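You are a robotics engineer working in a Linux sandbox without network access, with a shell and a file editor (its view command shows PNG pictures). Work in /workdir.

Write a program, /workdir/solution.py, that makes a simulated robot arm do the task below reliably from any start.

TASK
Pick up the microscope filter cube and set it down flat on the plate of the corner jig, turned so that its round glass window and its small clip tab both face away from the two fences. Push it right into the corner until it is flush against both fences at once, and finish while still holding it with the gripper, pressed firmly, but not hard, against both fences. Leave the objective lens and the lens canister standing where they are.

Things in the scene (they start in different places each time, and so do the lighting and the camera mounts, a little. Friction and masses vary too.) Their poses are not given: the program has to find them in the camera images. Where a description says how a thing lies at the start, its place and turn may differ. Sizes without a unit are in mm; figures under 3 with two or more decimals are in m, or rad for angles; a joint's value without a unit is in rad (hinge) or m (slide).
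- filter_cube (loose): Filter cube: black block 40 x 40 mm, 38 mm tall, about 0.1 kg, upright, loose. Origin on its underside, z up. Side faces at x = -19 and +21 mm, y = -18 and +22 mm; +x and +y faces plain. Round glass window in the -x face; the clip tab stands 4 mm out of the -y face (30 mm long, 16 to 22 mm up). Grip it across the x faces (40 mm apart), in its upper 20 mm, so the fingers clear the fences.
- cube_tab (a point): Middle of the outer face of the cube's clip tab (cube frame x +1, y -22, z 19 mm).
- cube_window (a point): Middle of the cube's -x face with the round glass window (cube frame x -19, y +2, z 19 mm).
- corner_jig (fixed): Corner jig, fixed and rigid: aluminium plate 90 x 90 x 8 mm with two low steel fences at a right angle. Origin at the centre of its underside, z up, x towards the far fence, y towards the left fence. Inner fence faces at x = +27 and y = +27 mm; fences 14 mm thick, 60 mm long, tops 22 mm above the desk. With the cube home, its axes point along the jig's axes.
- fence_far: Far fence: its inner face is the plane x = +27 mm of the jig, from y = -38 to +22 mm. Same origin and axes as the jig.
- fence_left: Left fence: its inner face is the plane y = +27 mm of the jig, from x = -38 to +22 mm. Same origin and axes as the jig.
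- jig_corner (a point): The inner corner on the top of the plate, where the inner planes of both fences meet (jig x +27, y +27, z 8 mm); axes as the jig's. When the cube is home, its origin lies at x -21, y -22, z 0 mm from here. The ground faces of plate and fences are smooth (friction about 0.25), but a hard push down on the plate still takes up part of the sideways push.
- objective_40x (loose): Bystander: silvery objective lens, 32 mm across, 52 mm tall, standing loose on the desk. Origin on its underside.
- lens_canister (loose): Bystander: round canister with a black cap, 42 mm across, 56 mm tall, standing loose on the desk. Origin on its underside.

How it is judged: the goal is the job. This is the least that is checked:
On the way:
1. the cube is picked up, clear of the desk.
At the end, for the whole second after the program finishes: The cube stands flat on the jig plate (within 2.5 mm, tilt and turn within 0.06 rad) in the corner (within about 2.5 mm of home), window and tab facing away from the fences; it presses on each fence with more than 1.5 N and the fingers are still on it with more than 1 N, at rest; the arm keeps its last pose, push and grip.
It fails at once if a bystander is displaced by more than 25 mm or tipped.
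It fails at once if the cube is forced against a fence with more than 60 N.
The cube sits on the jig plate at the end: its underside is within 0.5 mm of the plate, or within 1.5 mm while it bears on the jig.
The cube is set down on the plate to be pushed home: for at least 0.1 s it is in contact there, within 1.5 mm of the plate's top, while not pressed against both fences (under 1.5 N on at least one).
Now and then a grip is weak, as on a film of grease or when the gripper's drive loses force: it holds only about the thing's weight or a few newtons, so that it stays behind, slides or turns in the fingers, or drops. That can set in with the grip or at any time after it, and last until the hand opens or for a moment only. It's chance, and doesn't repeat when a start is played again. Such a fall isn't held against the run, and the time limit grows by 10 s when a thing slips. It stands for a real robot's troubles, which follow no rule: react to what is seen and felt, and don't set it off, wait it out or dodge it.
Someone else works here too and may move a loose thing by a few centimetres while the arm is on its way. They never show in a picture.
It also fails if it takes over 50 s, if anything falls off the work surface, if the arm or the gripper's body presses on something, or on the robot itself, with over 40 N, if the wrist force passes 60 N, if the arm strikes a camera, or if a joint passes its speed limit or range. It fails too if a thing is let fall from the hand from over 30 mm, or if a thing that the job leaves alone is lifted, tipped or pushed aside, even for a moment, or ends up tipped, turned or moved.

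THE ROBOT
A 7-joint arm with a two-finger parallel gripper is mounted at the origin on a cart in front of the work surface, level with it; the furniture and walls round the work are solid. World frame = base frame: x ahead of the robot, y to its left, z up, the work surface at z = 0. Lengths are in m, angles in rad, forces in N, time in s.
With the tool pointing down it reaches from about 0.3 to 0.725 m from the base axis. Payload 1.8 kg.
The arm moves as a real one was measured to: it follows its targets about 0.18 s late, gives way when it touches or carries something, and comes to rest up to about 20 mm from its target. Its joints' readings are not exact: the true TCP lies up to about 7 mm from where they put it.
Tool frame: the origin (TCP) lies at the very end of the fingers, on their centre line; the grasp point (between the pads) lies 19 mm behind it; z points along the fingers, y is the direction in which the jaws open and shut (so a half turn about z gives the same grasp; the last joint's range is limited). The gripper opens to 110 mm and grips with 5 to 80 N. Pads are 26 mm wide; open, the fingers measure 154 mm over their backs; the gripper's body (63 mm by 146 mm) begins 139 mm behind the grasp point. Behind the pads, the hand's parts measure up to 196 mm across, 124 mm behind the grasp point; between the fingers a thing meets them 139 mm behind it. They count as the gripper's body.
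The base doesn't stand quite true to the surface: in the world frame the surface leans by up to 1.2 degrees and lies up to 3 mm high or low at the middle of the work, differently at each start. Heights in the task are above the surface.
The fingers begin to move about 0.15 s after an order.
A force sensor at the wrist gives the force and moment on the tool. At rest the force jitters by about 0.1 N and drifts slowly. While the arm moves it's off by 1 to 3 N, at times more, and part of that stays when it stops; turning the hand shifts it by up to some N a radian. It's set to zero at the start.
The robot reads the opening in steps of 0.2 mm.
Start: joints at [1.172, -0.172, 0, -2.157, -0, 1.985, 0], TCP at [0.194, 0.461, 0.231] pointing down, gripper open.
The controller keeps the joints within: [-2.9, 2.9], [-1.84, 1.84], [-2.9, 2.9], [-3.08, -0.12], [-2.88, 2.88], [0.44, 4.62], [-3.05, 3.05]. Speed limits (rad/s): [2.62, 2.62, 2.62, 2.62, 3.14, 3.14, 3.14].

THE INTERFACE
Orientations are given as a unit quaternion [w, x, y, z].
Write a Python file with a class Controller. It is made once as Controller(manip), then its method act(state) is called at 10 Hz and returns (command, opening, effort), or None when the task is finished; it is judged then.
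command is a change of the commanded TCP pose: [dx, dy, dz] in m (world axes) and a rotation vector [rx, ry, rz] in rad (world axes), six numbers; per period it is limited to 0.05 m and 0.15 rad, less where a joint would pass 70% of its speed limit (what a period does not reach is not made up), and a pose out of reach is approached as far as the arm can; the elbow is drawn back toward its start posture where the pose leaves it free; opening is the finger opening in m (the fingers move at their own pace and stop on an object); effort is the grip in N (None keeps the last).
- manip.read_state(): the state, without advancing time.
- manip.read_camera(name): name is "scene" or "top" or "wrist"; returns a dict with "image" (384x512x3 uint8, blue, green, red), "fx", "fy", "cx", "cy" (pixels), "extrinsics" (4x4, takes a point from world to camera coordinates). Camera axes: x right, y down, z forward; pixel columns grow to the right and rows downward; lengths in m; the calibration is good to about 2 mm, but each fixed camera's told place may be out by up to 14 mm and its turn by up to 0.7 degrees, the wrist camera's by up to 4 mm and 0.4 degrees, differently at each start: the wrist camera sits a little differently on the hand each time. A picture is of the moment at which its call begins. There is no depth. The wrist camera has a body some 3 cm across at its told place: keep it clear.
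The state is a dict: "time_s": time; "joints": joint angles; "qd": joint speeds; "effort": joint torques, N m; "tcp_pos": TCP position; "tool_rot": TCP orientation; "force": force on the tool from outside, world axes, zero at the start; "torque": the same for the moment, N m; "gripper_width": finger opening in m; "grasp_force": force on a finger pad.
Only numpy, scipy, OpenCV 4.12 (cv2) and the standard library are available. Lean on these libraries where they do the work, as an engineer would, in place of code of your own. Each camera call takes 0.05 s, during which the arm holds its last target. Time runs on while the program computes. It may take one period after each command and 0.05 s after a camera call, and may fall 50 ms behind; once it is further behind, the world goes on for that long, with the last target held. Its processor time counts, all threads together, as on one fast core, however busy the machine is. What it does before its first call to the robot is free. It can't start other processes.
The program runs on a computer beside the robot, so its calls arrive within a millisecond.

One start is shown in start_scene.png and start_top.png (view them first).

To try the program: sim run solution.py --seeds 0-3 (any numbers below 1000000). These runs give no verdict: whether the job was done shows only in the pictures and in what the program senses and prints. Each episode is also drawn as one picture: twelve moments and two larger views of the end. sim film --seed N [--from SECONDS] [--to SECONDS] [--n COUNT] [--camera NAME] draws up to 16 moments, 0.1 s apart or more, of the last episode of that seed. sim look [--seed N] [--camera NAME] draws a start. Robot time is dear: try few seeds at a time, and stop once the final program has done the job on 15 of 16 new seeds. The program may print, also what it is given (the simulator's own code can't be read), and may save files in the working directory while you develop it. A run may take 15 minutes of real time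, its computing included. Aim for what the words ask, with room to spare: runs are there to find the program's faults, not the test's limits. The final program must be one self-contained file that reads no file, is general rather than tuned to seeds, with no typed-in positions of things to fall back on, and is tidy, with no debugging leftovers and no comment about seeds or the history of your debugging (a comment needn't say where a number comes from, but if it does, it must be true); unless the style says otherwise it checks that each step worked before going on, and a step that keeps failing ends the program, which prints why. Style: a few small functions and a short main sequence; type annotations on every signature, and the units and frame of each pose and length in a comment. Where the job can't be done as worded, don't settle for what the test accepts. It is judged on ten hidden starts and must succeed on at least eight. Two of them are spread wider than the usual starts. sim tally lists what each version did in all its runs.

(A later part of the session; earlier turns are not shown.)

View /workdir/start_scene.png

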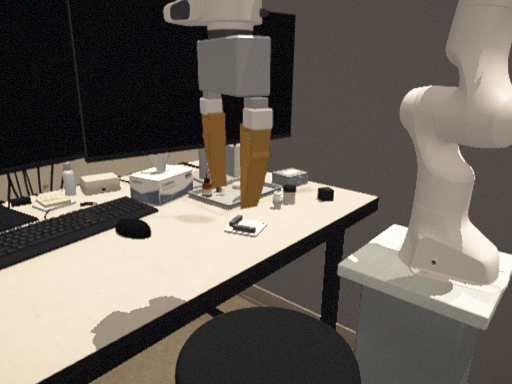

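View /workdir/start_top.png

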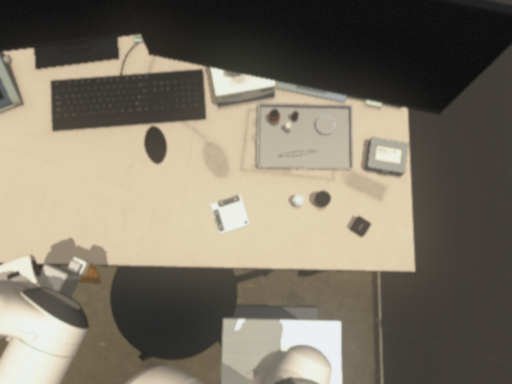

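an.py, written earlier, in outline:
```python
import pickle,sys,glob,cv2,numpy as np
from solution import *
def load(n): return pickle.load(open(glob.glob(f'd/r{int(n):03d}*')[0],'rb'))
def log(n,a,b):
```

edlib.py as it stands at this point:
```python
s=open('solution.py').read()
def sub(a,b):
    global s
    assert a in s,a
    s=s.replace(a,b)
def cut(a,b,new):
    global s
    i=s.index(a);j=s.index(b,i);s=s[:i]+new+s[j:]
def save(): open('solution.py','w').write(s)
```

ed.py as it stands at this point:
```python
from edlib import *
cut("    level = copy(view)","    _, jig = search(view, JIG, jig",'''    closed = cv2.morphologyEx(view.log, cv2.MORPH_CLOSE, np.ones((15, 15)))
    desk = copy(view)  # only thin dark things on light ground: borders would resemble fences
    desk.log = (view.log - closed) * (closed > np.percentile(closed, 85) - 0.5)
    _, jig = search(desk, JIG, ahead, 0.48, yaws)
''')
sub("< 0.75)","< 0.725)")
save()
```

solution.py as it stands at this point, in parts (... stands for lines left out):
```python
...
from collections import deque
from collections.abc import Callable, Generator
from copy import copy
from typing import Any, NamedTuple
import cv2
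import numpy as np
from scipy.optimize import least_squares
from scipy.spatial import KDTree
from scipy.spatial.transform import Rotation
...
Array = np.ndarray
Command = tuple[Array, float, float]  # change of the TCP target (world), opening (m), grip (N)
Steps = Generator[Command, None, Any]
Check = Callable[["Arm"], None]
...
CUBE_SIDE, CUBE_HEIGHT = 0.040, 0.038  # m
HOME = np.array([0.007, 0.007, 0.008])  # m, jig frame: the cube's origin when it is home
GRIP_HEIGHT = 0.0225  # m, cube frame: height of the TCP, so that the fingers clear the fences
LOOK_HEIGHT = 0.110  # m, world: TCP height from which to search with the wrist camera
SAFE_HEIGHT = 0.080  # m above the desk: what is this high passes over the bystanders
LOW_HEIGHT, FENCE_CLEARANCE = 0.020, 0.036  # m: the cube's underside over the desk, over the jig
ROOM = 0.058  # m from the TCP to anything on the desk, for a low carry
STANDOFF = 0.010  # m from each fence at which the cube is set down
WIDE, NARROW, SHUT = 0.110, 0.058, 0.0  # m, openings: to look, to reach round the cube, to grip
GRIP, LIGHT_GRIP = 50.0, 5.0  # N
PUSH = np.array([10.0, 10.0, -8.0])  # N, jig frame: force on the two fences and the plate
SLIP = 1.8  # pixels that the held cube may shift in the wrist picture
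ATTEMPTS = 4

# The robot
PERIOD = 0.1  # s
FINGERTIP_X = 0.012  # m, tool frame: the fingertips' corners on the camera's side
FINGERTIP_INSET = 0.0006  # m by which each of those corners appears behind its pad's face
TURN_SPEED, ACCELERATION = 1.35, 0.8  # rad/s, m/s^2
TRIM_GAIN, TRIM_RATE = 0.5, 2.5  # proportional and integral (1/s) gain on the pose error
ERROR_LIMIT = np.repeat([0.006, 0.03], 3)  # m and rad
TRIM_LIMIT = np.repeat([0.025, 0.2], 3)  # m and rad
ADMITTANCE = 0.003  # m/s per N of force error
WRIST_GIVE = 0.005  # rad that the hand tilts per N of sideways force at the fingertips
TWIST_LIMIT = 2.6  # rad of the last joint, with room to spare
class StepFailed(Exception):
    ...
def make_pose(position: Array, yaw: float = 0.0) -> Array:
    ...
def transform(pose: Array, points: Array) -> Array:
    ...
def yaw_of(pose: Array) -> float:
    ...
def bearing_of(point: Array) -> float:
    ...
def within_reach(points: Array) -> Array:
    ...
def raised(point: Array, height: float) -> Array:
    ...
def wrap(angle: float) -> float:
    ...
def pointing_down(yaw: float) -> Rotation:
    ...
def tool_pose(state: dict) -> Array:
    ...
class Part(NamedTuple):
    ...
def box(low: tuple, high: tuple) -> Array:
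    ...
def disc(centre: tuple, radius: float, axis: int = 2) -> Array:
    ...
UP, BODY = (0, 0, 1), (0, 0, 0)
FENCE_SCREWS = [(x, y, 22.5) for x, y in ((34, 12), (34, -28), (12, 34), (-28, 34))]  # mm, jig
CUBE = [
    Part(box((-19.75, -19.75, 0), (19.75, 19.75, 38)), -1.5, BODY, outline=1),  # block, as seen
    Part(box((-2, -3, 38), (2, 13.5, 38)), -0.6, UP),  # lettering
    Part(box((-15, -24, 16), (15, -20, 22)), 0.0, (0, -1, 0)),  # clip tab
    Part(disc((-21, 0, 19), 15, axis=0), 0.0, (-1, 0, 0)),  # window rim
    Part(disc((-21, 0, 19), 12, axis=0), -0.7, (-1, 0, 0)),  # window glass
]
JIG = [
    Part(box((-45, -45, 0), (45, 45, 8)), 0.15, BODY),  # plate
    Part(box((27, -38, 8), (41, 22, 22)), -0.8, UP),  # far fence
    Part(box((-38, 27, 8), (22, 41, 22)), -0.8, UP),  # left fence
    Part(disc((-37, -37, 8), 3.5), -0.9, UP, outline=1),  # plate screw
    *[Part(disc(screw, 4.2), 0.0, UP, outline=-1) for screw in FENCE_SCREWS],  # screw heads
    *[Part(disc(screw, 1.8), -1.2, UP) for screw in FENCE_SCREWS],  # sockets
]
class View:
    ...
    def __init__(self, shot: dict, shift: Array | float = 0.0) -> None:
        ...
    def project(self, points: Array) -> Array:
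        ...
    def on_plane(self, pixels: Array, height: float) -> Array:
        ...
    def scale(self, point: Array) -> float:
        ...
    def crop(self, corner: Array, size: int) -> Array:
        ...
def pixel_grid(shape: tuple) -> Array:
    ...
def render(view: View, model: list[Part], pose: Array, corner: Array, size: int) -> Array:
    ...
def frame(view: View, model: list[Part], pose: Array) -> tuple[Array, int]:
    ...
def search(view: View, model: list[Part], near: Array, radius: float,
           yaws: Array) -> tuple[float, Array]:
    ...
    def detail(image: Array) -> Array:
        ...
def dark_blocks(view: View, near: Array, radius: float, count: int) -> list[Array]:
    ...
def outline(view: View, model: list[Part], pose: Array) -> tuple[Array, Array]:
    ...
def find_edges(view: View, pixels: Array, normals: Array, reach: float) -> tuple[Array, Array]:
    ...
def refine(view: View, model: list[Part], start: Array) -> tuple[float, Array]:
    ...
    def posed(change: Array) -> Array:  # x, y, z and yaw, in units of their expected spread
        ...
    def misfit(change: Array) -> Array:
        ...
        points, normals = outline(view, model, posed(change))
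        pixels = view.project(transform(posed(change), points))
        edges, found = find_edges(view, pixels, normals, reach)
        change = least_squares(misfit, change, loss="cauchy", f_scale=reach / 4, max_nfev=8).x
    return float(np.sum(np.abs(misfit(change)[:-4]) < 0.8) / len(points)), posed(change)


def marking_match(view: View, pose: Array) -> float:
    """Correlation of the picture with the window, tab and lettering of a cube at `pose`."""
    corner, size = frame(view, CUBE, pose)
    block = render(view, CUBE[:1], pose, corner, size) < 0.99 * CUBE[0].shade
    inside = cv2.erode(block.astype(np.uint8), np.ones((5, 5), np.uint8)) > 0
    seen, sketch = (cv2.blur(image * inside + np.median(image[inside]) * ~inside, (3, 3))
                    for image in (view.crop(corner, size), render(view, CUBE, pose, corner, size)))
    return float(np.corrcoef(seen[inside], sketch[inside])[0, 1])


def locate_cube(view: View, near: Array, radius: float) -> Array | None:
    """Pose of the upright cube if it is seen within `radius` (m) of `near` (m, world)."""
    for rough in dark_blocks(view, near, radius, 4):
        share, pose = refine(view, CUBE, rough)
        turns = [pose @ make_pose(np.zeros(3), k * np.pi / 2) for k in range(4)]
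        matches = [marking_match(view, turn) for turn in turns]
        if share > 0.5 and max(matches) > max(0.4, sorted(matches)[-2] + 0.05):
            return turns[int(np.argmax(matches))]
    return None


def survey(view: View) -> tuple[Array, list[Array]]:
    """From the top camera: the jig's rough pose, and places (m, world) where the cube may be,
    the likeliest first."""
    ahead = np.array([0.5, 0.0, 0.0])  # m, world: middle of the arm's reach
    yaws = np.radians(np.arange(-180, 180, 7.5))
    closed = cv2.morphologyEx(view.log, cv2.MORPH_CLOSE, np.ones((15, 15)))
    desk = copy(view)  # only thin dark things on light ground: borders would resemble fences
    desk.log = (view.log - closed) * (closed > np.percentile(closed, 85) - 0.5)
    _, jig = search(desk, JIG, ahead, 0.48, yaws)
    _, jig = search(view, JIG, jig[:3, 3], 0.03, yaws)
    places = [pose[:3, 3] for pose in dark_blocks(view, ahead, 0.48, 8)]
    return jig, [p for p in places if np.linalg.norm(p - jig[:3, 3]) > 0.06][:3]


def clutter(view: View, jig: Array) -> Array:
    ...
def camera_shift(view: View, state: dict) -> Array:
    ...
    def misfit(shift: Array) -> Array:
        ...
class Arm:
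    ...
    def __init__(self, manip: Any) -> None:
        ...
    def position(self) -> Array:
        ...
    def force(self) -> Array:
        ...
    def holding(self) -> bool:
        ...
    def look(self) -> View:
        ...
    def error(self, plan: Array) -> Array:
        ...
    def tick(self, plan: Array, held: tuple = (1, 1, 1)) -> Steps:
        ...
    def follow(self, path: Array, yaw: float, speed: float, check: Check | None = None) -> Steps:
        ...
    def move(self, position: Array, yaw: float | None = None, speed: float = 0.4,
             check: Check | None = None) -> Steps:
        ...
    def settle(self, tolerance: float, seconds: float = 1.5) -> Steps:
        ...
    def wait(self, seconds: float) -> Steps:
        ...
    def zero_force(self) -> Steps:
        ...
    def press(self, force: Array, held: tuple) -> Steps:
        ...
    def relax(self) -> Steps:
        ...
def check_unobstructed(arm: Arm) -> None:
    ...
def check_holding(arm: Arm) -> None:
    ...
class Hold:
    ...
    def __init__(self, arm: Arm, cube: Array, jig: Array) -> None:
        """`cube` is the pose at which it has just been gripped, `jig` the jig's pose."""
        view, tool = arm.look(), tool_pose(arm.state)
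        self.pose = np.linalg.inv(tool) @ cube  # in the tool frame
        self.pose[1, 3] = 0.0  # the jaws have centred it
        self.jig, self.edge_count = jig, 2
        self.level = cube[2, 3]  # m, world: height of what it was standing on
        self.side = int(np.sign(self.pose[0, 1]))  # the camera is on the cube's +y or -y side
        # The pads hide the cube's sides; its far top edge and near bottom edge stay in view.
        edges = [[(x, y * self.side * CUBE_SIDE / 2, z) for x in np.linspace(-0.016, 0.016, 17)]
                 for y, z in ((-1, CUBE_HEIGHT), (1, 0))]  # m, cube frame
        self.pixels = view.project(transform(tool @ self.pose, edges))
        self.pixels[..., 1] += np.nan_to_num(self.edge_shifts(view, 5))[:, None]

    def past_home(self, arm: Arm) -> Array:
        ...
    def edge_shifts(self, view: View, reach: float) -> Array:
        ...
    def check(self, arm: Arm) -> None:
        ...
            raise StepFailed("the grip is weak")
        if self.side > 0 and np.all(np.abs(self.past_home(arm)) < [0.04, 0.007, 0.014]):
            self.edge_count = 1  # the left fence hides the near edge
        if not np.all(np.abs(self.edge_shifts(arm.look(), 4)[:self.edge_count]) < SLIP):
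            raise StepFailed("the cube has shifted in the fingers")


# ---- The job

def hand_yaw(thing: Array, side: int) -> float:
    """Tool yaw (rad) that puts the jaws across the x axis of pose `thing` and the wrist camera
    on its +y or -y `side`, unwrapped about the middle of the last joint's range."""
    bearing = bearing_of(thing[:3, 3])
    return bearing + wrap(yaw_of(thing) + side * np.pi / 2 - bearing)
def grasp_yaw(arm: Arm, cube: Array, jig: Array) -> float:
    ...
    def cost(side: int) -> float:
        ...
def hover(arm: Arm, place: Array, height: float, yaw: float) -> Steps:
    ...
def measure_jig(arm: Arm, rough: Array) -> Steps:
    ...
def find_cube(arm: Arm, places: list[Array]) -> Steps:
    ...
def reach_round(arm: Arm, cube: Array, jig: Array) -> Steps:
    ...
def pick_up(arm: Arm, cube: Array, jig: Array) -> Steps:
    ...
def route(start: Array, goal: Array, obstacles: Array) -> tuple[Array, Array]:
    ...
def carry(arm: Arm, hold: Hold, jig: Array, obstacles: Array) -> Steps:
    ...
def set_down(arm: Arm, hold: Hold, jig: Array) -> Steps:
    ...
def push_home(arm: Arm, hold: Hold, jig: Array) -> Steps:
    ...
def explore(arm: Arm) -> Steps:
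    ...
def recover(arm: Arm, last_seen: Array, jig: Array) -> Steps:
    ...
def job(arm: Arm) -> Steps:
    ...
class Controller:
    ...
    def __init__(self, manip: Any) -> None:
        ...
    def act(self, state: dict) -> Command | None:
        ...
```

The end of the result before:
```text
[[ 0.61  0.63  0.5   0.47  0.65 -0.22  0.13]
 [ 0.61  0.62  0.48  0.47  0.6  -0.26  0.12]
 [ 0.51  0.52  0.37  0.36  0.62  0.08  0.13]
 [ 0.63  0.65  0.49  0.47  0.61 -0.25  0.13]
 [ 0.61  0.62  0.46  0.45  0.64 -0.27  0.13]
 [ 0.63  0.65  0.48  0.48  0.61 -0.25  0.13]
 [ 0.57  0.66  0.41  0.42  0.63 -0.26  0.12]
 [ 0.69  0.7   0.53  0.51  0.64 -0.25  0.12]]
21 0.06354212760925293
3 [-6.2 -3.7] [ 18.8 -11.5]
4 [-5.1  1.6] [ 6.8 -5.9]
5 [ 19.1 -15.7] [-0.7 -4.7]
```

```bash
cd /workdir; awk 'length>100' solution.py; sim run solution.py --seeds 100-107
```

```text
seed 100: ran (22.54 s, 0.19 s of it while the program computed)
  peaks (forces smoothed over 0.04 s; joint_speed as a share of its limit): {'wrist_N': 14.56, 'joint_speed': 0.38}
  printed:
    21.2 s: the cube is home, pressed with 9.0 N on the far fence and 8.5 N on the left one
seed 101: ran (22.92 s, 0.17 s of it while the program computed)
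  peaks (forces smoothed over 0.04 s; joint_speed as a share of its limit): {'wrist_N': 15.33, 'joint_speed': 0.41}
  printed:
    21.6 s: the cube is home, pressed with 9.3 N on the far fence and 9.0 N on the left one
seed 102: ran (22.96 s, 0.21 s of it while the program computed)
  peaks (forces smoothed over 0.04 s; joint_speed as a share of its limit): {'wrist_N': 15.91, 'joint_speed': 0.41}; upsets: ['filter_cube was moved 26 mm at 1.9 s']
  printed:
    21.6 s: the cube is home, pressed with 8.7 N on the far fence and 9.8 N on the left one
seed 103: ran (21.87 s, 0.22 s of it while the program computed)
  peaks (forces smoothed over 0.04 s; joint_speed as a share of its limit): {'wrist_N': 14.68, 'joint_speed': 0.22}; upsets: ['filter_cube was moved 18 mm at 3.1 s']
  printed:
    20.5 s: the cube is home, pressed with 8.9 N on the far fence and 8.9 N on the left one
seed 104: ran (23.02 s, 0.17 s of it while the program computed)
  peaks (forces smoothed over 0.04 s; joint_speed as a share of its limit): {'wrist_N': 16.27, 'joint_speed': 0.43}
  printed:
    21.7 s: the cube is home, pressed with 9.2 N on the far fence and 9.4 N on the left one
seed 105: ran (22.73 s, 0.08 s of it while the program computed)
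  peaks (forces smoothed over 0.04 s; joint_speed as a share of its limit): {'wrist_N': 16.06, 'joint_speed': 0.33}; upsets: ['filter_cube was moved 29 mm at 3.4 s']
  printed:
    21.4 s: the cube is home, pressed with 9.0 N on the far fence and 9.2 N on the left one
seed 106: ran (41.3 s, 0.6 s of it while the program computed)
  peaks (forces smoothed over 0.04 s; joint_speed as a share of its limit): {'wrist_N': 14.89, 'joint_speed': 0.47}
  printed:
    16.8 s: the cube has shifted in the fingers
    30.7 s: the cube has shifted in the fingers
    34.6 s: lost sight of the cube
    37.8 s: lost sight of the cube
    Giving up: 4 attempts have failed
seed 107: ran (23.27 s, 0.32 s of it while the program computed)
  peaks (forces smoothed over 0.04 s; joint_speed as a share of its limit): {'wrist_N': 15.84, 'joint_speed': 0.45}
  printed:
    21.9 s: the cube is home, pressed with 9.9 N on the far fence and 9.3 N on the left one
seed 100 drawn, picture: /workdir/pics/film_37_100.png
seed 101 drawn, picture: /workdir/pics/film_37_101.png
seed 102 drawn, picture: /workdir/pics/film_37_102.png
seed 103 drawn, picture: /workdir/pics/film_37_103.png
seed 104 drawn, picture: /workdir/pics/film_37_104.png
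seed 105 drawn, picture: /workdir/pics/film_37_105.png
seed 106 drawn, picture: /workdir/pics/film_37_106.png
seed 107 drawn, picture: /workdir/pics/film_37_107.png
8 run
```

```bash
cd /workdir; sim film --seed 106 --from 10 --to 40 --n 16 --camera wrist; python3 mkdev.py chk.txt; python3 - <<'E'
import cv2,numpy as np
I=[cv2.imread(f'pics/film_37_{s}.png')[675:] for s in range(100,108)]
I=[cv2.resize((255*(i/255.)**.7).astype('u1'),(780,295),interpolation=cv2.INTER_AREA) for i in I]
cv2.imwrite('m.png',np.vstack([np.hstack(I[i:i+2]) for i in range(0,8,2)]))
E
ls -t pics | head -1
```

View /workdir/m.png

```text
picture: /workdir/pics/part_1_106.png
part_1_106.png
```

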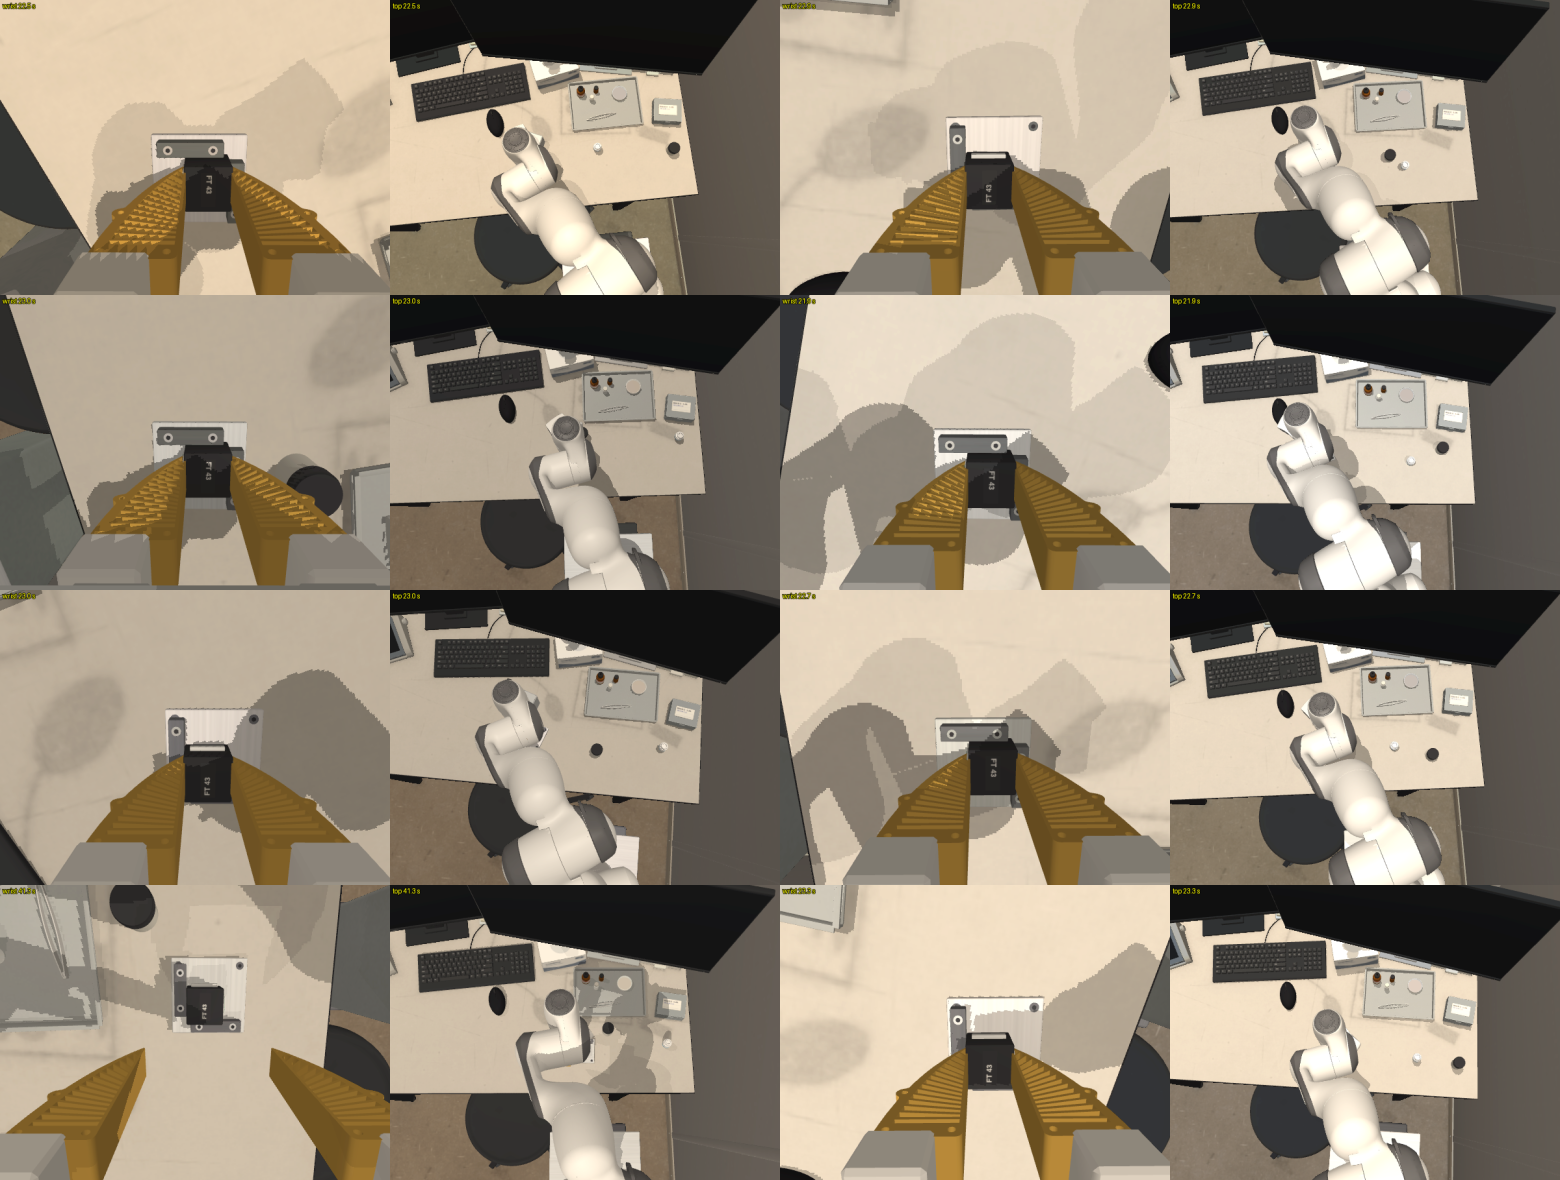

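```bash
cd /workdir; sim run dev.py --seeds 106; python3 an.py 0 22 | cut -c1-120; python3 - <<'E'
from an import *
L,P,EV,_=load(22);used={e[1][0] for e in EV if e[0]=='refine='}
Q=[p for i,p in enumerate(P) if i not in used][1:13];print([round(p[0]['time_s'],1) for p in Q])
T=[cv2.resize((255*(p[1]['image'][175:315,205:345]/255.)**.6).astype('u1'),(384,384),interpolation=cv2.INTER_CUBIC) for p in Q];T+=[T[0]*0]*(12-len(T))
cv2.imwrite('m2.png',np.vstack([np.hstack(T[i:i+4]) for i in (0,4,8)]))
E
```

View /workdir/m2.png

View /workdir/m.png

```text
seed 106: ran (48.28 s, 0.33 s of it while the program computed)
  peaks (forces smoothed over 0.04 s; joint_speed as a share of its limit): {'wrist_N': 7.79, 'joint_speed': 0.47}
  printed:
    tight 0
    16.7 s: the cube has shifted in the fingers
    22.1 s: lost sight of the cube
    33.3 s: the fingers slide down the cube
    42.0 s: the cube has shifted in the fingers
    [[-1.9, -0.6], [0.0, -0.0], [0.0, 0.0], [3.0, 0.2], [-0.7, 1.3], [-0.0, 0.0], [-0.0, 0.1], [-0.1, 0.1], [-0.7, 1.1], [-0.1, 0.0], [3.6, 0.0]]
    Giving up: 4 attempts have failed
    d/r022_804.pkl measur:2.6 find_c:4.3 reach_:9.7 pick_u:11.2 carry:16.7 recove:19.4 reach_:22.1 find_c:24.2 recove:24.2 reach_:28.6 pick_u:30.0 carry:30.7 set_do:33.3 find_c:36.2 recove:36.2 reach_:40.5 pick_u:42.0 find_c:45.9 recove:45.9
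seed 106 drawn, picture: /workdir/pics/film_38_106.png
1 run
22 t=2.6 share 0.88 px 2.5 [446.   41.5   2.5] -0.041 in hand [ 48.4 -11.1 106.5] [ 0. -0.]
22 t=4.3 share 0.81 px 1.1 [ 402.6 -178.4    0.3] -0.006 in hand [ 43.1  10.8 111. ] [0. 0.]
22 t=6.2 share 0.83 px 0.7 [ 402.  -175.4    0.6] -0.004 in hand [ 0.6 -0.6 79.5] [-0.  0.]
22 t=8.1 share 1.00 px 0.8 [ 402.1 -175.    -0.5] -0.005 in hand [ 1.7 -2.3 48. ] [ 0. -0.]
22 t=19.4 share 0.59 px 2.9 [443.6  41.4  13.3] -0.04 in hand [-4.6  2.5 82.4] [ 0. -0.]
22 t=19.8 share 0.63 px 2.5 [443.5  41.5  12.6] -0.039 in hand [-4.  -0.2 81.2] [ 0. -0.]
22 t=21.1 share 0.77 px 1.9 [443.1  37.7  13.2] -0.034 in hand [ 5.1  1.7 45.3] [-0.  0.]
22 t=22.1 share 0.59 px 2.1 [443.5  41.5  13. ] -0.033 in hand [-2.3 -1.2 83.6] [0. 0.]
22 t=22.1 share 0.33 px 1.0 [499.3  84.   19.1] 1.407 in hand [-47.4 -55.1  78.2] [ 0. -0.]
22 t=22.1 share 0.28 px 2.8 [378.3  90.2  15. ] 0.35 in hand [-48.   66.1  81.1] [ 0. -0.]
22 t=22.1 share 0.25 px 49.7 [484.5  10.4  18.9] 1.469 in hand [ 26.9 -43.7  78.2] [ 0. -0.]
22 t=23.2 share 0.61 px 2.3 [443.5  41.1  13.2] -0.037 in hand [-0.3 -3.  85. ] [0. 0.]
22 t=23.2 share 0.32 px 7.2 [522.6 -55.7   9.3] 0.925 in hand [ 93.2 -86.   89. ] [ 0. -0.]
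22 t=23.2 share 0.28 px 3.2 [376.6  92.2  17.5] 0.358 in hand [-48.5  66.   80.6] [0. 0.]
22 t=23.2 share 0.31 px 1.6 [497.8  87.4  18. ] 1.397 in hand [-48.8 -55.2  80.6] [ 0. -0.]
22 t=24.2 share 0.81 px 1.8 [443.3  37.8  11.7] -0.041 in hand [42.5 -1.5 99.9] [ 0. -0.]
22 t=25.2 share 0.74 px 3.2 [443.4  38.   13. ] -0.038 in hand [-1.6 -1.5 76.8] [-0.  0.]
22 t=26.7 share 0.88 px 1.8 [443.1  37.4  12.8] -0.037 in hand [ 0.6  2.1 45. ] [ 0. -0.]
22 t=35.2 share 0.65 px 3.0 [445.1  42.1  12.4] -0.043 in hand [-3.   1.8 85.7] [0. 0.]
22 t=35.2 share 0.33 px 8.3 [521.6 -55.2  12.2] 0.91 in hand [ 91.1 -78.6  86.6] [ 0. -0.]
22 t=35.2 share 0.32 px 4.9 [504.5  86.3  10. ] 1.427 in hand [-49.5 -55.7  88.7] [ 0. -0.]
22 t=35.2 share 0.34 px 20.9 [378.   78.7  52.8] 1.056 in hand [-36.8  69.9  44.6] [ 0. -0.]
22 t=36.2 share 0.80 px 1.7 [444.9  38.1  12.6] -0.04 in hand [43.1  1.9 97.7] [ 0. -0.]
22 t=37.2 share 0.79 px 1.5 [444.9  37.7  13.4] -0.039 in hand [ 0.9 -4.5 80.8] [-0.  0.]
22 t=38.6 share 0.92 px 1.9 [444.4  38.2  11.4] -0.034 in hand [ 0.   1.4 47.6] [0. 0.]
22 t=44.8 share 0.60 px 3.3 [444.6  42.2  12.6] -0.038 in hand [-2.8  3.8 84.9] [0. 0.]
22 t=44.8 share 0.26 px 3.9 [522.8 -56.6   7. ] 1.332 in hand [ 93.4 -77.6  91.4] [ 0. -0.]
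22 t=44.8 share 0.32 px 0.9 [505.7  89.4  13.1] 1.411 in hand [-52.  -55.8  85.4] [ 0. -0.]
22 t=44.8 share 0.35 px 18.8 [378.7  79.2  48.9] 1.067 in hand [-37.8  70.4  47.9] [ 0. -0.]
22 t=45.9 share 0.79 px 1.7 [444.6  37.9  13.6] -0.039 in hand [40.8  2.9 97.1] [ 0. -0.]
[10.2, 10.3, 11.2, 16.7, 29.1, 29.2, 30.0, 30.7, 41.0, 41.0, 42.0, 46.9]
```

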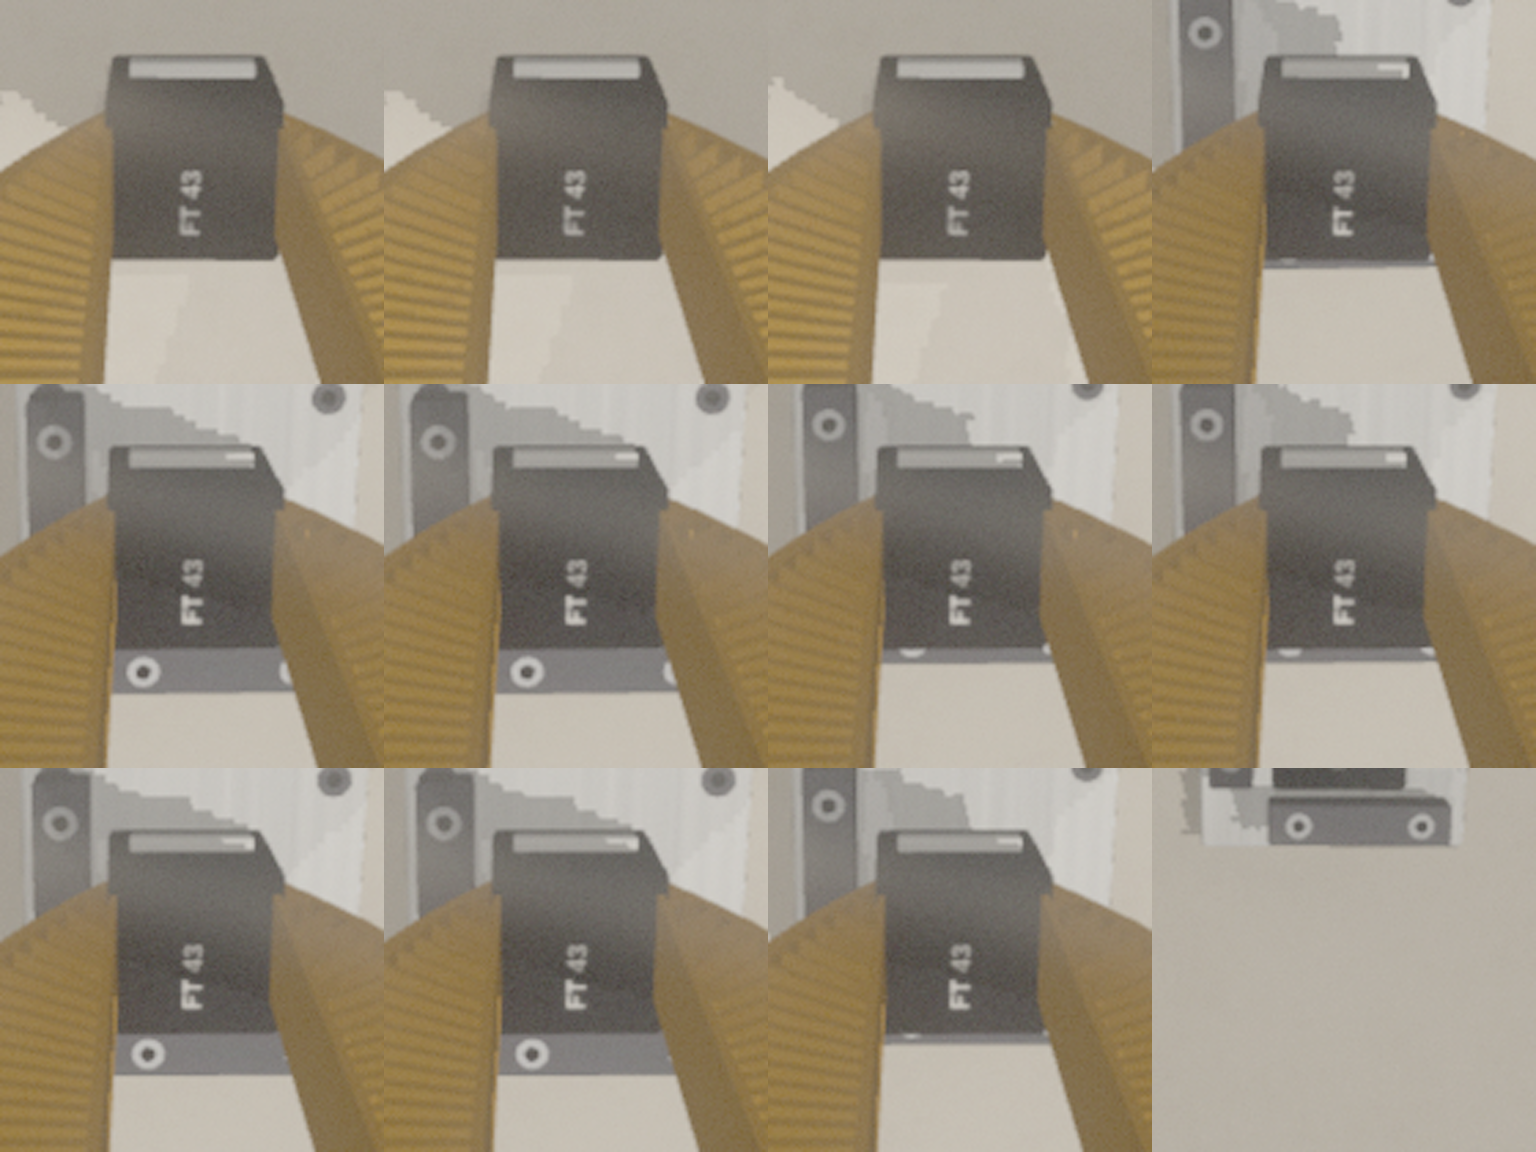

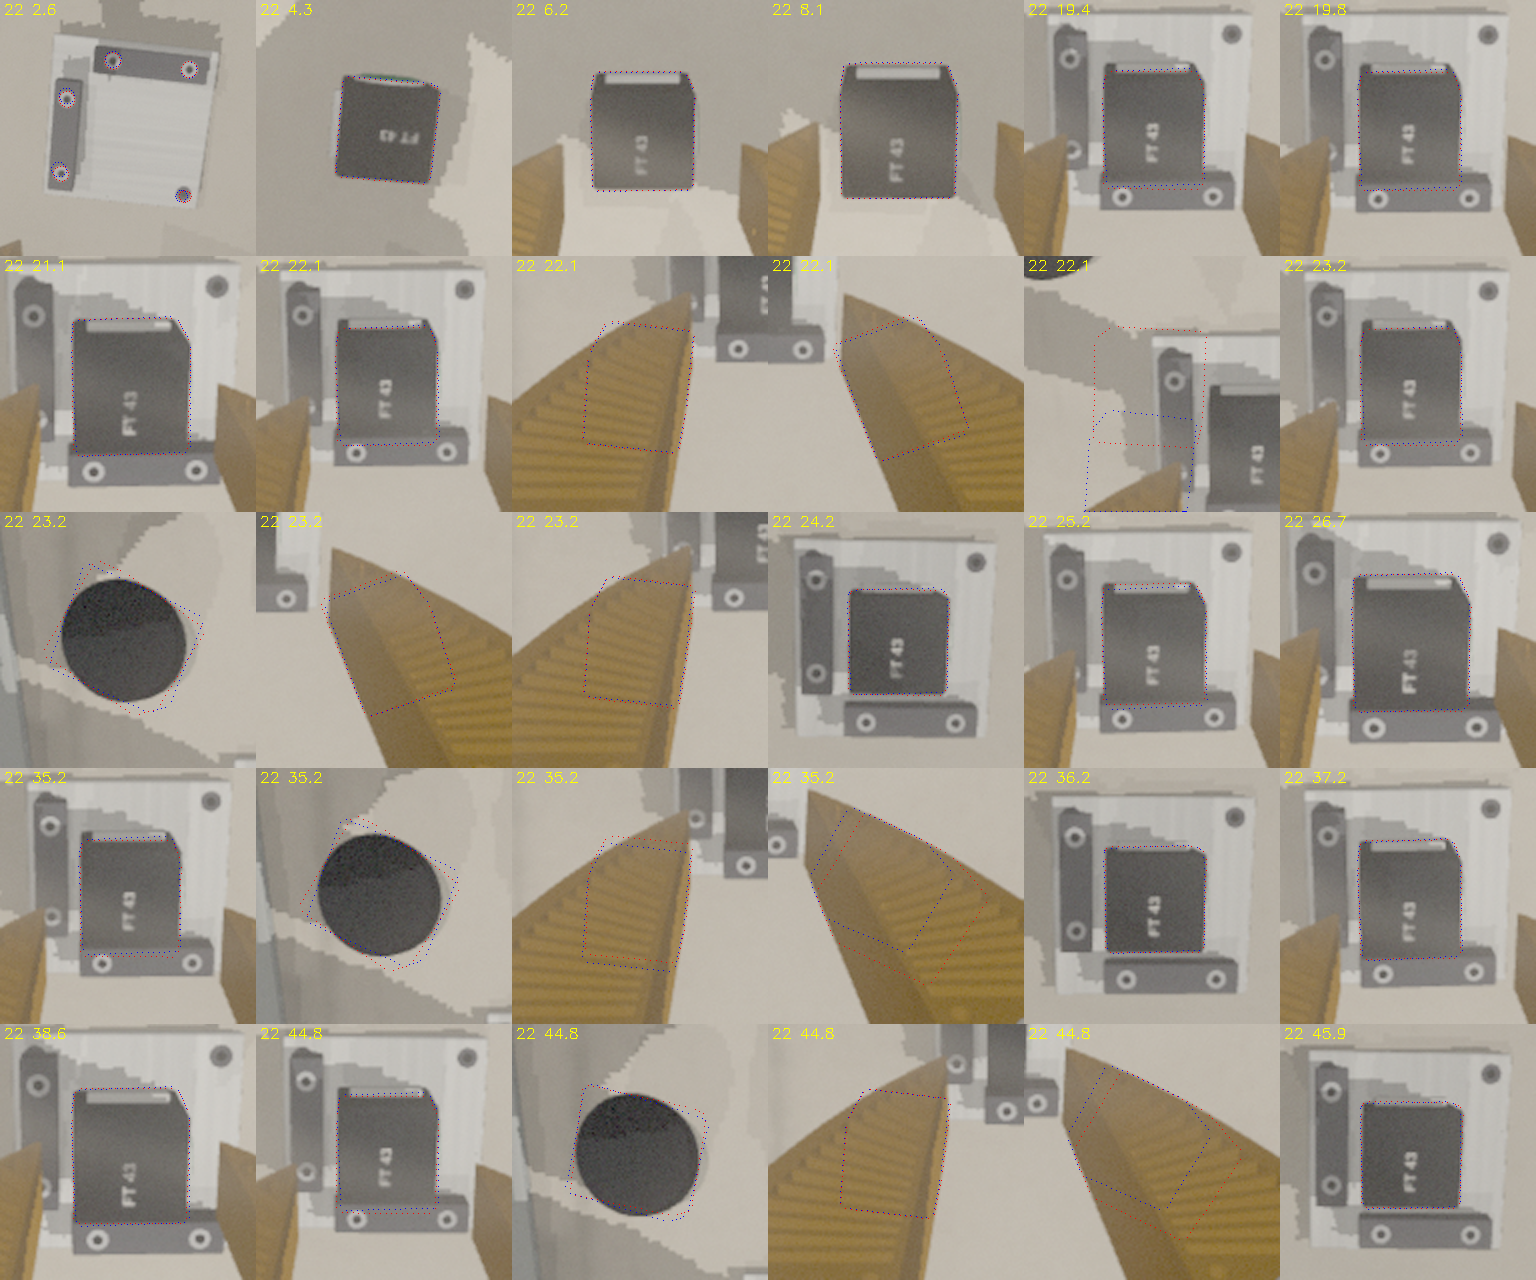

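```bash
cd /workdir; python3 an.py log 22 31.5 33.5 | cut -c1-170; cp solution.py s_bak.py; cat > ed.py <<'E'
from edlib import *
cut("def marking_match(","def survey(",'''def marking_match(view: View, pose: Array) -> float:
    """Correlation of the picture with the window, tab and lettering of a cube at `pose`."""
    corner, size = frame(view, CUBE, pose)
    block = render(view, CUBE[:1], pose, corner, size) < 0.99 * CUBE[0].shade
    inside = cv2.erode(block.astype(np.uint8), np.ones((5, 5), np.uint8)).astype(np.float32)

    def marks(image: Array) -> Array:  # small light features, whatever the glare or shadow
        light = cv2.morphologyEx(image * inside + image.min() * (1 - inside), cv2.MORPH_TOPHAT,
                                 np.ones((17, 17)))
        return cv2.blur(light * inside, (3, 3))[inside > 0]

    seen, sketch = view.crop(corner, size), render(view, CUBE, pose, corner, size)
    return float(np.corrcoef(marks(seen), marks(sketch))[0, 1])


def locate_cube(view: View, near: Array, radius: float) -> Array | None:
    """Pose of the upright cube if it is seen within `radius` (m) of `near` (m, world)."""
    for rough in dark_blocks(view, near, radius, 4):
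        yaws = yaw_of(rough) + np.arange(4)[:, None] * np.pi / 2
        fits = [refine(view, CUBE, search(view, CUBE, rough[:3, 3], 0.008, y)[1]) for y in yaws]
        matches = [marking_match(view, pose) if share > 0.5 else 0.0 for share, pose in fits]
        if max(matches) > max(0.4, sorted(matches)[-2] + 0.05):
            return fits[int(np.argmax(matches))][1]
    return None


''')
cut("        self.jig, self.edge_count = jig, 2","# ---- The job",'''        self.jig = jig
        self.level = cube[2, 3]  # m, world: height of what it was standing on
        self.side = int(np.sign(self.pose[0, 1]))  # the camera is on the cube's +y or -y side
        self.pixel = view.project(transform(tool @ self.pose, CUBE[1].points.mean(0)))
        self.lettering = self.patch(view, 0)
        if marking_match(view, tool @ self.pose) < 0.25:
            raise StepFailed("the cube does not sit squarely between the fingers")

    def patch(self, view: View, margin: int) -> Array:
        """Fine detail round the cube's lettering, with `margin` more pixels on each side."""
        detail = cv2.GaussianBlur(view.log, (0, 0), 0.7) - cv2.GaussianBlur(view.log, (0, 0), 2)
        return cv2.getRectSubPix(detail, (17 + 2 * margin, 31 + 2 * margin), tuple(self.pixel))

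    def past_home(self, arm: Arm) -> Array:
        """Where the held cube is (m, along the jig's axes), measured from its home."""
        return (np.linalg.inv(self.jig) @ tool_pose(arm.state) @ self.pose)[:3, 3] - HOME

    def check(self, arm: Arm) -> None:
        """Fail unless the grip is firm and the wrist camera sees the lettering where it was."""
        check_holding(arm)
        if arm.state["grasp_force"] < GRIP / 2:
            raise StepFailed("the grip is weak")
        scores = cv2.matchTemplate(self.patch(arm.look(), 6), self.lettering, cv2.TM_CCOEFF_NORMED)
        _, score, _, place = cv2.minMaxLoc(scores)
        if score < 0.5 or np.linalg.norm(np.subtract(place, 6)) > SLIP:
            raise StepFailed("the cube has shifted in the fingers")


''')
sub("SLIP = 1.8","SLIP = 1.5")
save()
E
python3 ed.py
cat > t9.py <<'E'
from an import *
import time,s_bak
np.set_printoptions(precision=2)
class A: pass
out=[];hs=[]
for n in range(0,23):
    L,P,EV,top=load(n)
    seen={}
    for e in EV:
        if e[0]=='refine=' and e[1][1] and n>=3 and e[1][0] not in seen: seen[e[1][0]]=e[1]
    for i,(_,_,st,sh,q) in seen.items():
        v=View(P[i][1],P[i][2]);near=st[:3,3].copy();near[2]=np.clip(near[2],-.003,.012)
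        old=s_bak.locate_cube(v,near,.1);t=time.time();new=locate_cube(v,near,.1);t=time.time()-t
        if new is None or old is None: print(n,round(P[i][0]['time_s'],1),'old',old is not None,'new',new is not None,round(t,2));
        if new is not None:
            m=sorted(marking_match(v,new@make_pose(np.zeros(3),k*np.pi/2)) for k in range(4))
            d=np.linalg.inv(old)@new if old is not None else np.eye(4)
            out.append((n,P[i][0]['time_s'],m[-1],m[-2],*d[:3,3]*1e3,yaw_of(d),t))
    if n<3: continue
    # in-hand pictures
    cubes=[(EV[k-1][2],e[1]) for k,e in enumerate(EV) if e[0]=='reach_round='];h=None;row=[]
    for st,c,sh in P:
        if not .035<st['gripper_width']<.041: h=None; continue
        a=A();a.state=st;v=View(c,sh);a.look=lambda:v
        if h is None:
            cube=[q for t,q in cubes if t<st['time_s']][-1]
            try: h=Hold(a,cube,np.eye(4))
            except StepFailed as e: print('HOLD FAIL',n,st['time_s']);continue
            row.append('|');continue
        sc=cv2.matchTemplate(h.patch(v,6),h.lettering,cv2.TM_CCOEFF_NORMED);_,s,_,p=cv2.minMaxLoc(sc)
        row.append(f"{s:.2f}({p[0]-6},{p[1]-6})m{marking_match(v,tool_pose(st)@h.pose):.2f}")
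    hs.append(f"{n} "+' '.join(row))
O=np.array(out);print(len(O),O[:,-1].mean());print(O[np.argsort(O[:,2]-O[:,3])][:6]);print(O[np.argsort(O[:,2])][:4]);print(O[np.argsort(-np.abs(O[:,4:8]*[1,1,1,50]).max(1))][:8]);print('\n'.join(hs))
E
python3 t9.py
```

```text
31.51 [438.9  37.5  45. ] [-4.  -1.6 14.1] [-1. 10.  6.] trim [ 2.  2.  8.  1. -1.  3.] F [-0.4  0.  -0.4] [-11. -16.  -2.] 36.5 35.6
31.61 [437.3  37.5  42.6] [-5.6 -1.6 14.2] [-2. 15.  6.] trim [ 4.  2.  8.  2. -5.  2.] F [1.  0.8 0.2] [-12. -18.  -2.] 36.5 35.6
31.71 [436.7  37.6  40.5] [-6.2 -1.5 14.6] [-2. 18.  6.] trim [ 5.  3.  8.  2. -9.  0.] F [ 0.8 -0.5  0.5] [-12. -13.  -1.] 36.5 35.6
31.81 [438.3  37.8  38.6] [-4.5 -1.3 15.2] [-2. 14.  6.] trim [  7.   3.   8.   2. -13.  -1.] F [ 0.2 -0.4  0.6] [-11. -17.  -2.] 36.5 35.6
31.91 [440.8  38.1  36.5] [-2.1 -1.  15.3] [-1.  8.  7.] trim [  7.   3.   8.   3. -15.  -3.] F [ 0.2 -0.1 -0.4] [ -9. -18.  -2.] 36.5 35.6
32.01 [442.4  38.2  34.2] [-0.4 -0.9 14. ] [-1.  4.  7.] trim [  7.   4.   8.   3. -16.  -5.] F [ 1.4  0.4 -4.7] [-14.  28.   0.] 36.6 35.7
32.11 [443.1  38.3  33.7] [ 0.3 -0.8 15. ] [-1.  3.  7.] trim [  7.   4.   8.   3. -17.  -6.] F [ 1.   0.1 -3.2] [-13.  13.  -0.] 36.6 35.6
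32.21 [443.3  38.3  33.7] [ 0.5 -0.8 16.2] [-1.  2.  7.] trim [  7.   4.   8.   3. -17.  -8.] F [ 1.5  0.4 -4.1] [-14.  23.   0.] 36.6 35.6
32.31 [443.5  38.3  33.7] [ 0.6 -0.8 17.1] [-1.  2.  7.] trim [  7.   4.   8.   4. -18. -10.] F [ 1.7  0.5 -4.9] [-14.  29.  -1.] 36.6 35.7
32.41 [443.8  38.4  33.6] [ 0.9 -0.7 17.9] [-1.  1.  7.] trim [  7.   4.   8.   4. -18. -11.] F [ 1.7  0.4 -4.8] [-17.  29.  -1.] 36.6 35.6
32.51 [444.1  38.4  33.1] [ 1.2 -0.7 18.5] [-1.  0.  6.] trim [  6.   5.   8.   4. -18. -13.] F [ 1.3  0.4 -4.8] [-17.  27.  -1.] 36.8 35.6
32.61 [444.3  38.5  32.3] [ 1.4 -0.6 18.6] [-1.  0.  5.] trim [  6.   5.   8.   4. -18. -14.] F [ 1.8 -0.1 -4.7] [-15.  26.  -1.] 36.8 35.6
32.71 [444.4  38.6  31.3] [ 1.5 -0.5 18.6] [-1.  0.  4.] trim [  6.   5.   8.   4. -18. -15.] F [ 1.3 -0.1 -5. ] [-15.  22.  -2.] 37.0 35.6
32.81 [444.5  38.7  30.3] [ 1.6 -0.4 18.4] [-1.  0.  3.] trim [  5.   5.   8.   4. -18. -16.] F [ 1.4  0.2 -5.2] [-17.  22.  -1.] 37.1 35.6
32.91 [444.5  38.8  29.4] [ 1.7 -0.3 18.4] [-1.  0.  2.] trim [  5.   5.   8.   4. -18. -16.] F [ 1.7 -0.4 -5. ] [-16.  22.  -1.] 37.3 35.6
33.01 [444.6  38.9  28.6] [ 1.7 -0.2 18.5] [-1.  0.  2.] trim [  4.   5.   8.   5. -18. -17.] F [ 1.1  0.6 -4.9] [-16.  20.  -2.] 37.3 35.6
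33.11 [444.6  38.9  27.8] [ 1.7 -0.2 18.7] [-1. -0.  2.] trim [  4.   5.   8.   5. -18. -17.] F [ 1.2  0.3 -4.6] [-13.  16.  -1.] 37.3 35.6
33.21 [444.5  39.   27. ] [ 1.7 -0.2 18.9] [-0. -1.  1.] trim [  3.   5.   8.   5. -18. -18.] F [ 0.9  0.5 -4.6] [-13.  12.  -1.] 37.5 35.6
33.31 [444.6  39.   26.4] [0. 0. 0.] [-0. -2.  1.] trim [  3.   5.   8.   5. -17. -18.] F [ 2.4  0.5 -8.2] [-19.  52.  -1.] 36.8 50.0
33.41 [444.6  39.   26.4] [0. 0. 0.] [-0. -2.  1.] trim [  3.   5.   8.   5. -17. -18.] F [ 2.   0.2 -8.2] [-19.  45.  -0.] 36.8 50.0
13 14.0 old False new False 0.28
13 15.1 old False new False 0.28
13 17.0 old False new False 0.15
13 18.3 old False new False 0.31
13 21.2 old False new False 0.28
13 23.6 old False new False 0.26
13 25.4 old False new False 0.14
13 26.8 old False new False 0.14
13 29.8 old False new False 0.18
14 13.2 old False new False 0.28
14 14.2 old False new False 0.27
14 15.3 old False new False 0.28
14 17.3 old False new False 0.28
14 18.9 old False new False 0.27
14 21.1 old False new False 0.25
14 22.3 old False new False 0.19
14 24.2 old False new False 0.19
14 25.8 old False new False 0.28
15 14.5 old False new False 0.28
15 15.6 old False new False 0.28
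15 17.4 old False new False 0.15
15 18.6 old False new False 0.15
15 21.1 old False new False 0.22
15 23.0 old False new False 0.27
15 25.0 old False new False 0.14
15 26.3 old False new False 0.14
15 28.8 old False new False 0.26
16 4.1 old False new False 0.3
16 6.0 old True new False 0.34
16 15.8 old False new False 0.35
16 16.9 old False new False 0.35
16 18.3 old False new False 0.27
16 19.7 old False new False 0.14
16 21.0 old False new True 0.09
17 14.0 old False new False 0.35
18 30.8 old True new False 0.35
20 4.2 old False new False 0.23
22 22.1 old False new True 0.1
22 23.2 old False new True 0.1
22 35.2 old False new True 0.1
22 44.8 old False new True 0.1
100 0.10424753665924072
[[18.   31.22  0.61  0.52  0.   -0.   -0.   -0.    0.15]
 [17.   33.99  0.57  0.46  0.    0.    0.    0.    0.11]
 [16.   21.04  0.61  0.49  0.    0.    0.    0.    0.09]
 [17.   32.19  0.64  0.5   0.    0.    0.   -0.    0.1 ]
 [17.   42.69  0.62  0.46  0.    0.01  0.03  0.    0.11]
 [ 6.    7.58  0.91  0.74  0.    0.01 -0.02  0.    0.1 ]]
[[20.    6.17  0.42  0.2  -0.   -0.    0.   -0.    0.1 ]
 [10.    4.65  0.48  0.16  0.02  0.   -0.08  0.    0.11]
 [ 4.    4.46  0.5   0.23 -0.    0.   -0.    0.    0.09]
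 [14.    3.56  0.5   0.22  0.01 -0.   -0.04 -0.    0.09]]
[[18.   32.67  0.68  0.49 -0.    0.    0.   -3.14  0.15]
 [22.   19.43  0.7   0.37  0.    2.69 -0.08 -3.14  0.1 ]
 [22.   19.77  0.82  0.48  0.01  2.84 -0.09 -3.14  0.1 ]
 [10.    4.65  0.48  0.16  0.02  0.   -0.08  0.    0.11]
 [19.   20.9   0.61  0.22  0.   -0.03 -0.08  0.    0.1 ]
 [18.   14.92  0.78  0.29 -0.    0.01  0.06 -0.    0.1 ]
 [12.    4.36  0.66  0.35 -0.01  0.01 -0.05  0.    0.09]
 [14.    3.56  0.5   0.22  0.01 -0.   -0.04 -0.    0.09]]
3 | 0.96(0,0)m0.89 0.96(0,0)m0.90 0.93(0,0)m0.94 0.91(0,0)m0.93 0.91(0,0)m0.94
4 | 0.98(0,0)m0.44 0.97(0,0)m0.52 0.94(0,0)m0.48 0.92(0,0)m0.36 0.92(0,0)m0.32
5 | 0.99(0,0)m0.88 0.99(0,0)m0.91 0.93(0,0)m0.86 0.93(0,0)m0.90 0.93(0,0)m0.88
6 | 0.95(0,0)m0.87 0.94(0,0)m0.85 0.93(0,0)m0.89 0.91(0,0)m0.88 0.91(0,0)m0.90 0.92(0,0)m0.87
7 | 0.95(0,0)m0.62 0.95(0,0)m0.66 0.95(0,0)m0.61 0.95(0,0)m0.38 0.95(0,0)m0.37 0.95(0,0)m0.40
8 | 0.95(0,0)m0.74 0.94(0,0)m0.74 0.94(0,0)m0.75 0.94(0,0)m0.75 0.94(0,0)m0.74 0.95(0,0)m0.71
9 | 0.97(0,0)m0.67 0.97(0,0)m0.62 0.98(0,0)m0.76 0.97(0,0)m0.72 0.97(0,0)m0.63 0.97(0,0)m0.72
10 | 0.95(0,0)m0.55 0.96(0,0)m0.65 0.93(0,0)m0.71 0.91(0,0)m0.63 0.93(0,0)m0.61 0.94(0,0)m0.58
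11 | 0.95(0,0)m0.64 0.94(0,0)m0.65 0.93(0,0)m0.71 0.92(0,0)m0.45 0.93(0,0)m0.50 0.91(0,0)m0.55
12 | 0.95(0,0)m0.89 0.94(0,0)m0.88 0.94(0,0)m0.89 0.93(0,0)m0.88 0.93(0,0)m0.88 0.92(0,0)m0.88 0.92(0,0)m0.90 0.93(0,0)m0.89
13 | 0.98(0,0)m0.57 0.98(0,0)m0.58
14 | 0.99(0,0)m0.73 0.99(0,0)m0.70
15 | 0.99(0,0)m0.63 0.99(0,0)m0.68
16 | 0.99(0,0)m0.68 0.97(0,0)m0.63
17 | 0.98(0,0)m0.76 0.98(0,0)m0.75 | 0.98(0,0)m0.78 0.98(0,0)m0.79 0.98(0,0)m0.79 0.97(0,0)m0.75 0.97(0,0)m0.75 0.96(0,0)m0.60 | 0.97(0,0)m0.63 0.97(0,0)m0.78 | 0.98(0,0)m0.71 0.97(0,0)m0.73
18 | 0.98(0,0)m0.71 0.98(0,0)m0.63 | 0.97(0,0)m0.65 0.97(0,0)m0.71 0.97(0,0)m0.65 0.97(0,0)m0.67 0.97(0,0)m0.66 0.97(0,0)m0.44 | | 0.98(0,0)m0.69 0.98(0,0)m0.66
19 | 0.98(0,0)m0.76 0.98(0,0)m0.74 0.98(0,0)m0.80 0.95(0,0)m0.74 0.95(0,0)m0.78 0.95(0,0)m0.65 | 0.98(0,0)m0.68 0.98(0,0)m0.75 0.98(0,0)m0.81 0.96(0,0)m0.78 0.96(0,0)m0.76 0.95(0,0)m0.64 0.95(0,0)m0.65
20 | 0.99(0,0)m0.72 0.95(0,-1)m0.65 0.91(0,-1)m0.66 0.88(0,-1)m0.69 0.88(0,-1)m0.67 0.93(-1,-1)m0.67 | 0.99(0,0)m0.71 0.99(0,0)m0.80 0.99(0,0)m0.79 0.99(0,0)m0.81 0.99(0,0)m0.80 0.97(0,0)m0.63 0.97(0,0)m0.66
21 | 0.96(0,0)m0.88 0.95(0,0)m0.89 0.93(0,0)m0.92 0.92(0,0)m0.92 0.92(0,0)m0.91 0.91(0,0)m0.92 | 0.99(0,0)m0.93 0.99(0,0)m0.93 0.99(0,0)m0.93 0.98(0,0)m0.93 0.98(0,0)m0.94 0.98(0,0)m0.94 0.98(0,0)m0.95
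22 | 0.99(0,0)m0.93 0.99(0,0)m0.93 0.96(0,0)m0.87 | 0.99(0,0)m0.85 0.99(0,0)m0.87 0.99(0,0)m0.87 | 0.99(0,0)m0.83 0.99(0,0)m0.87
```

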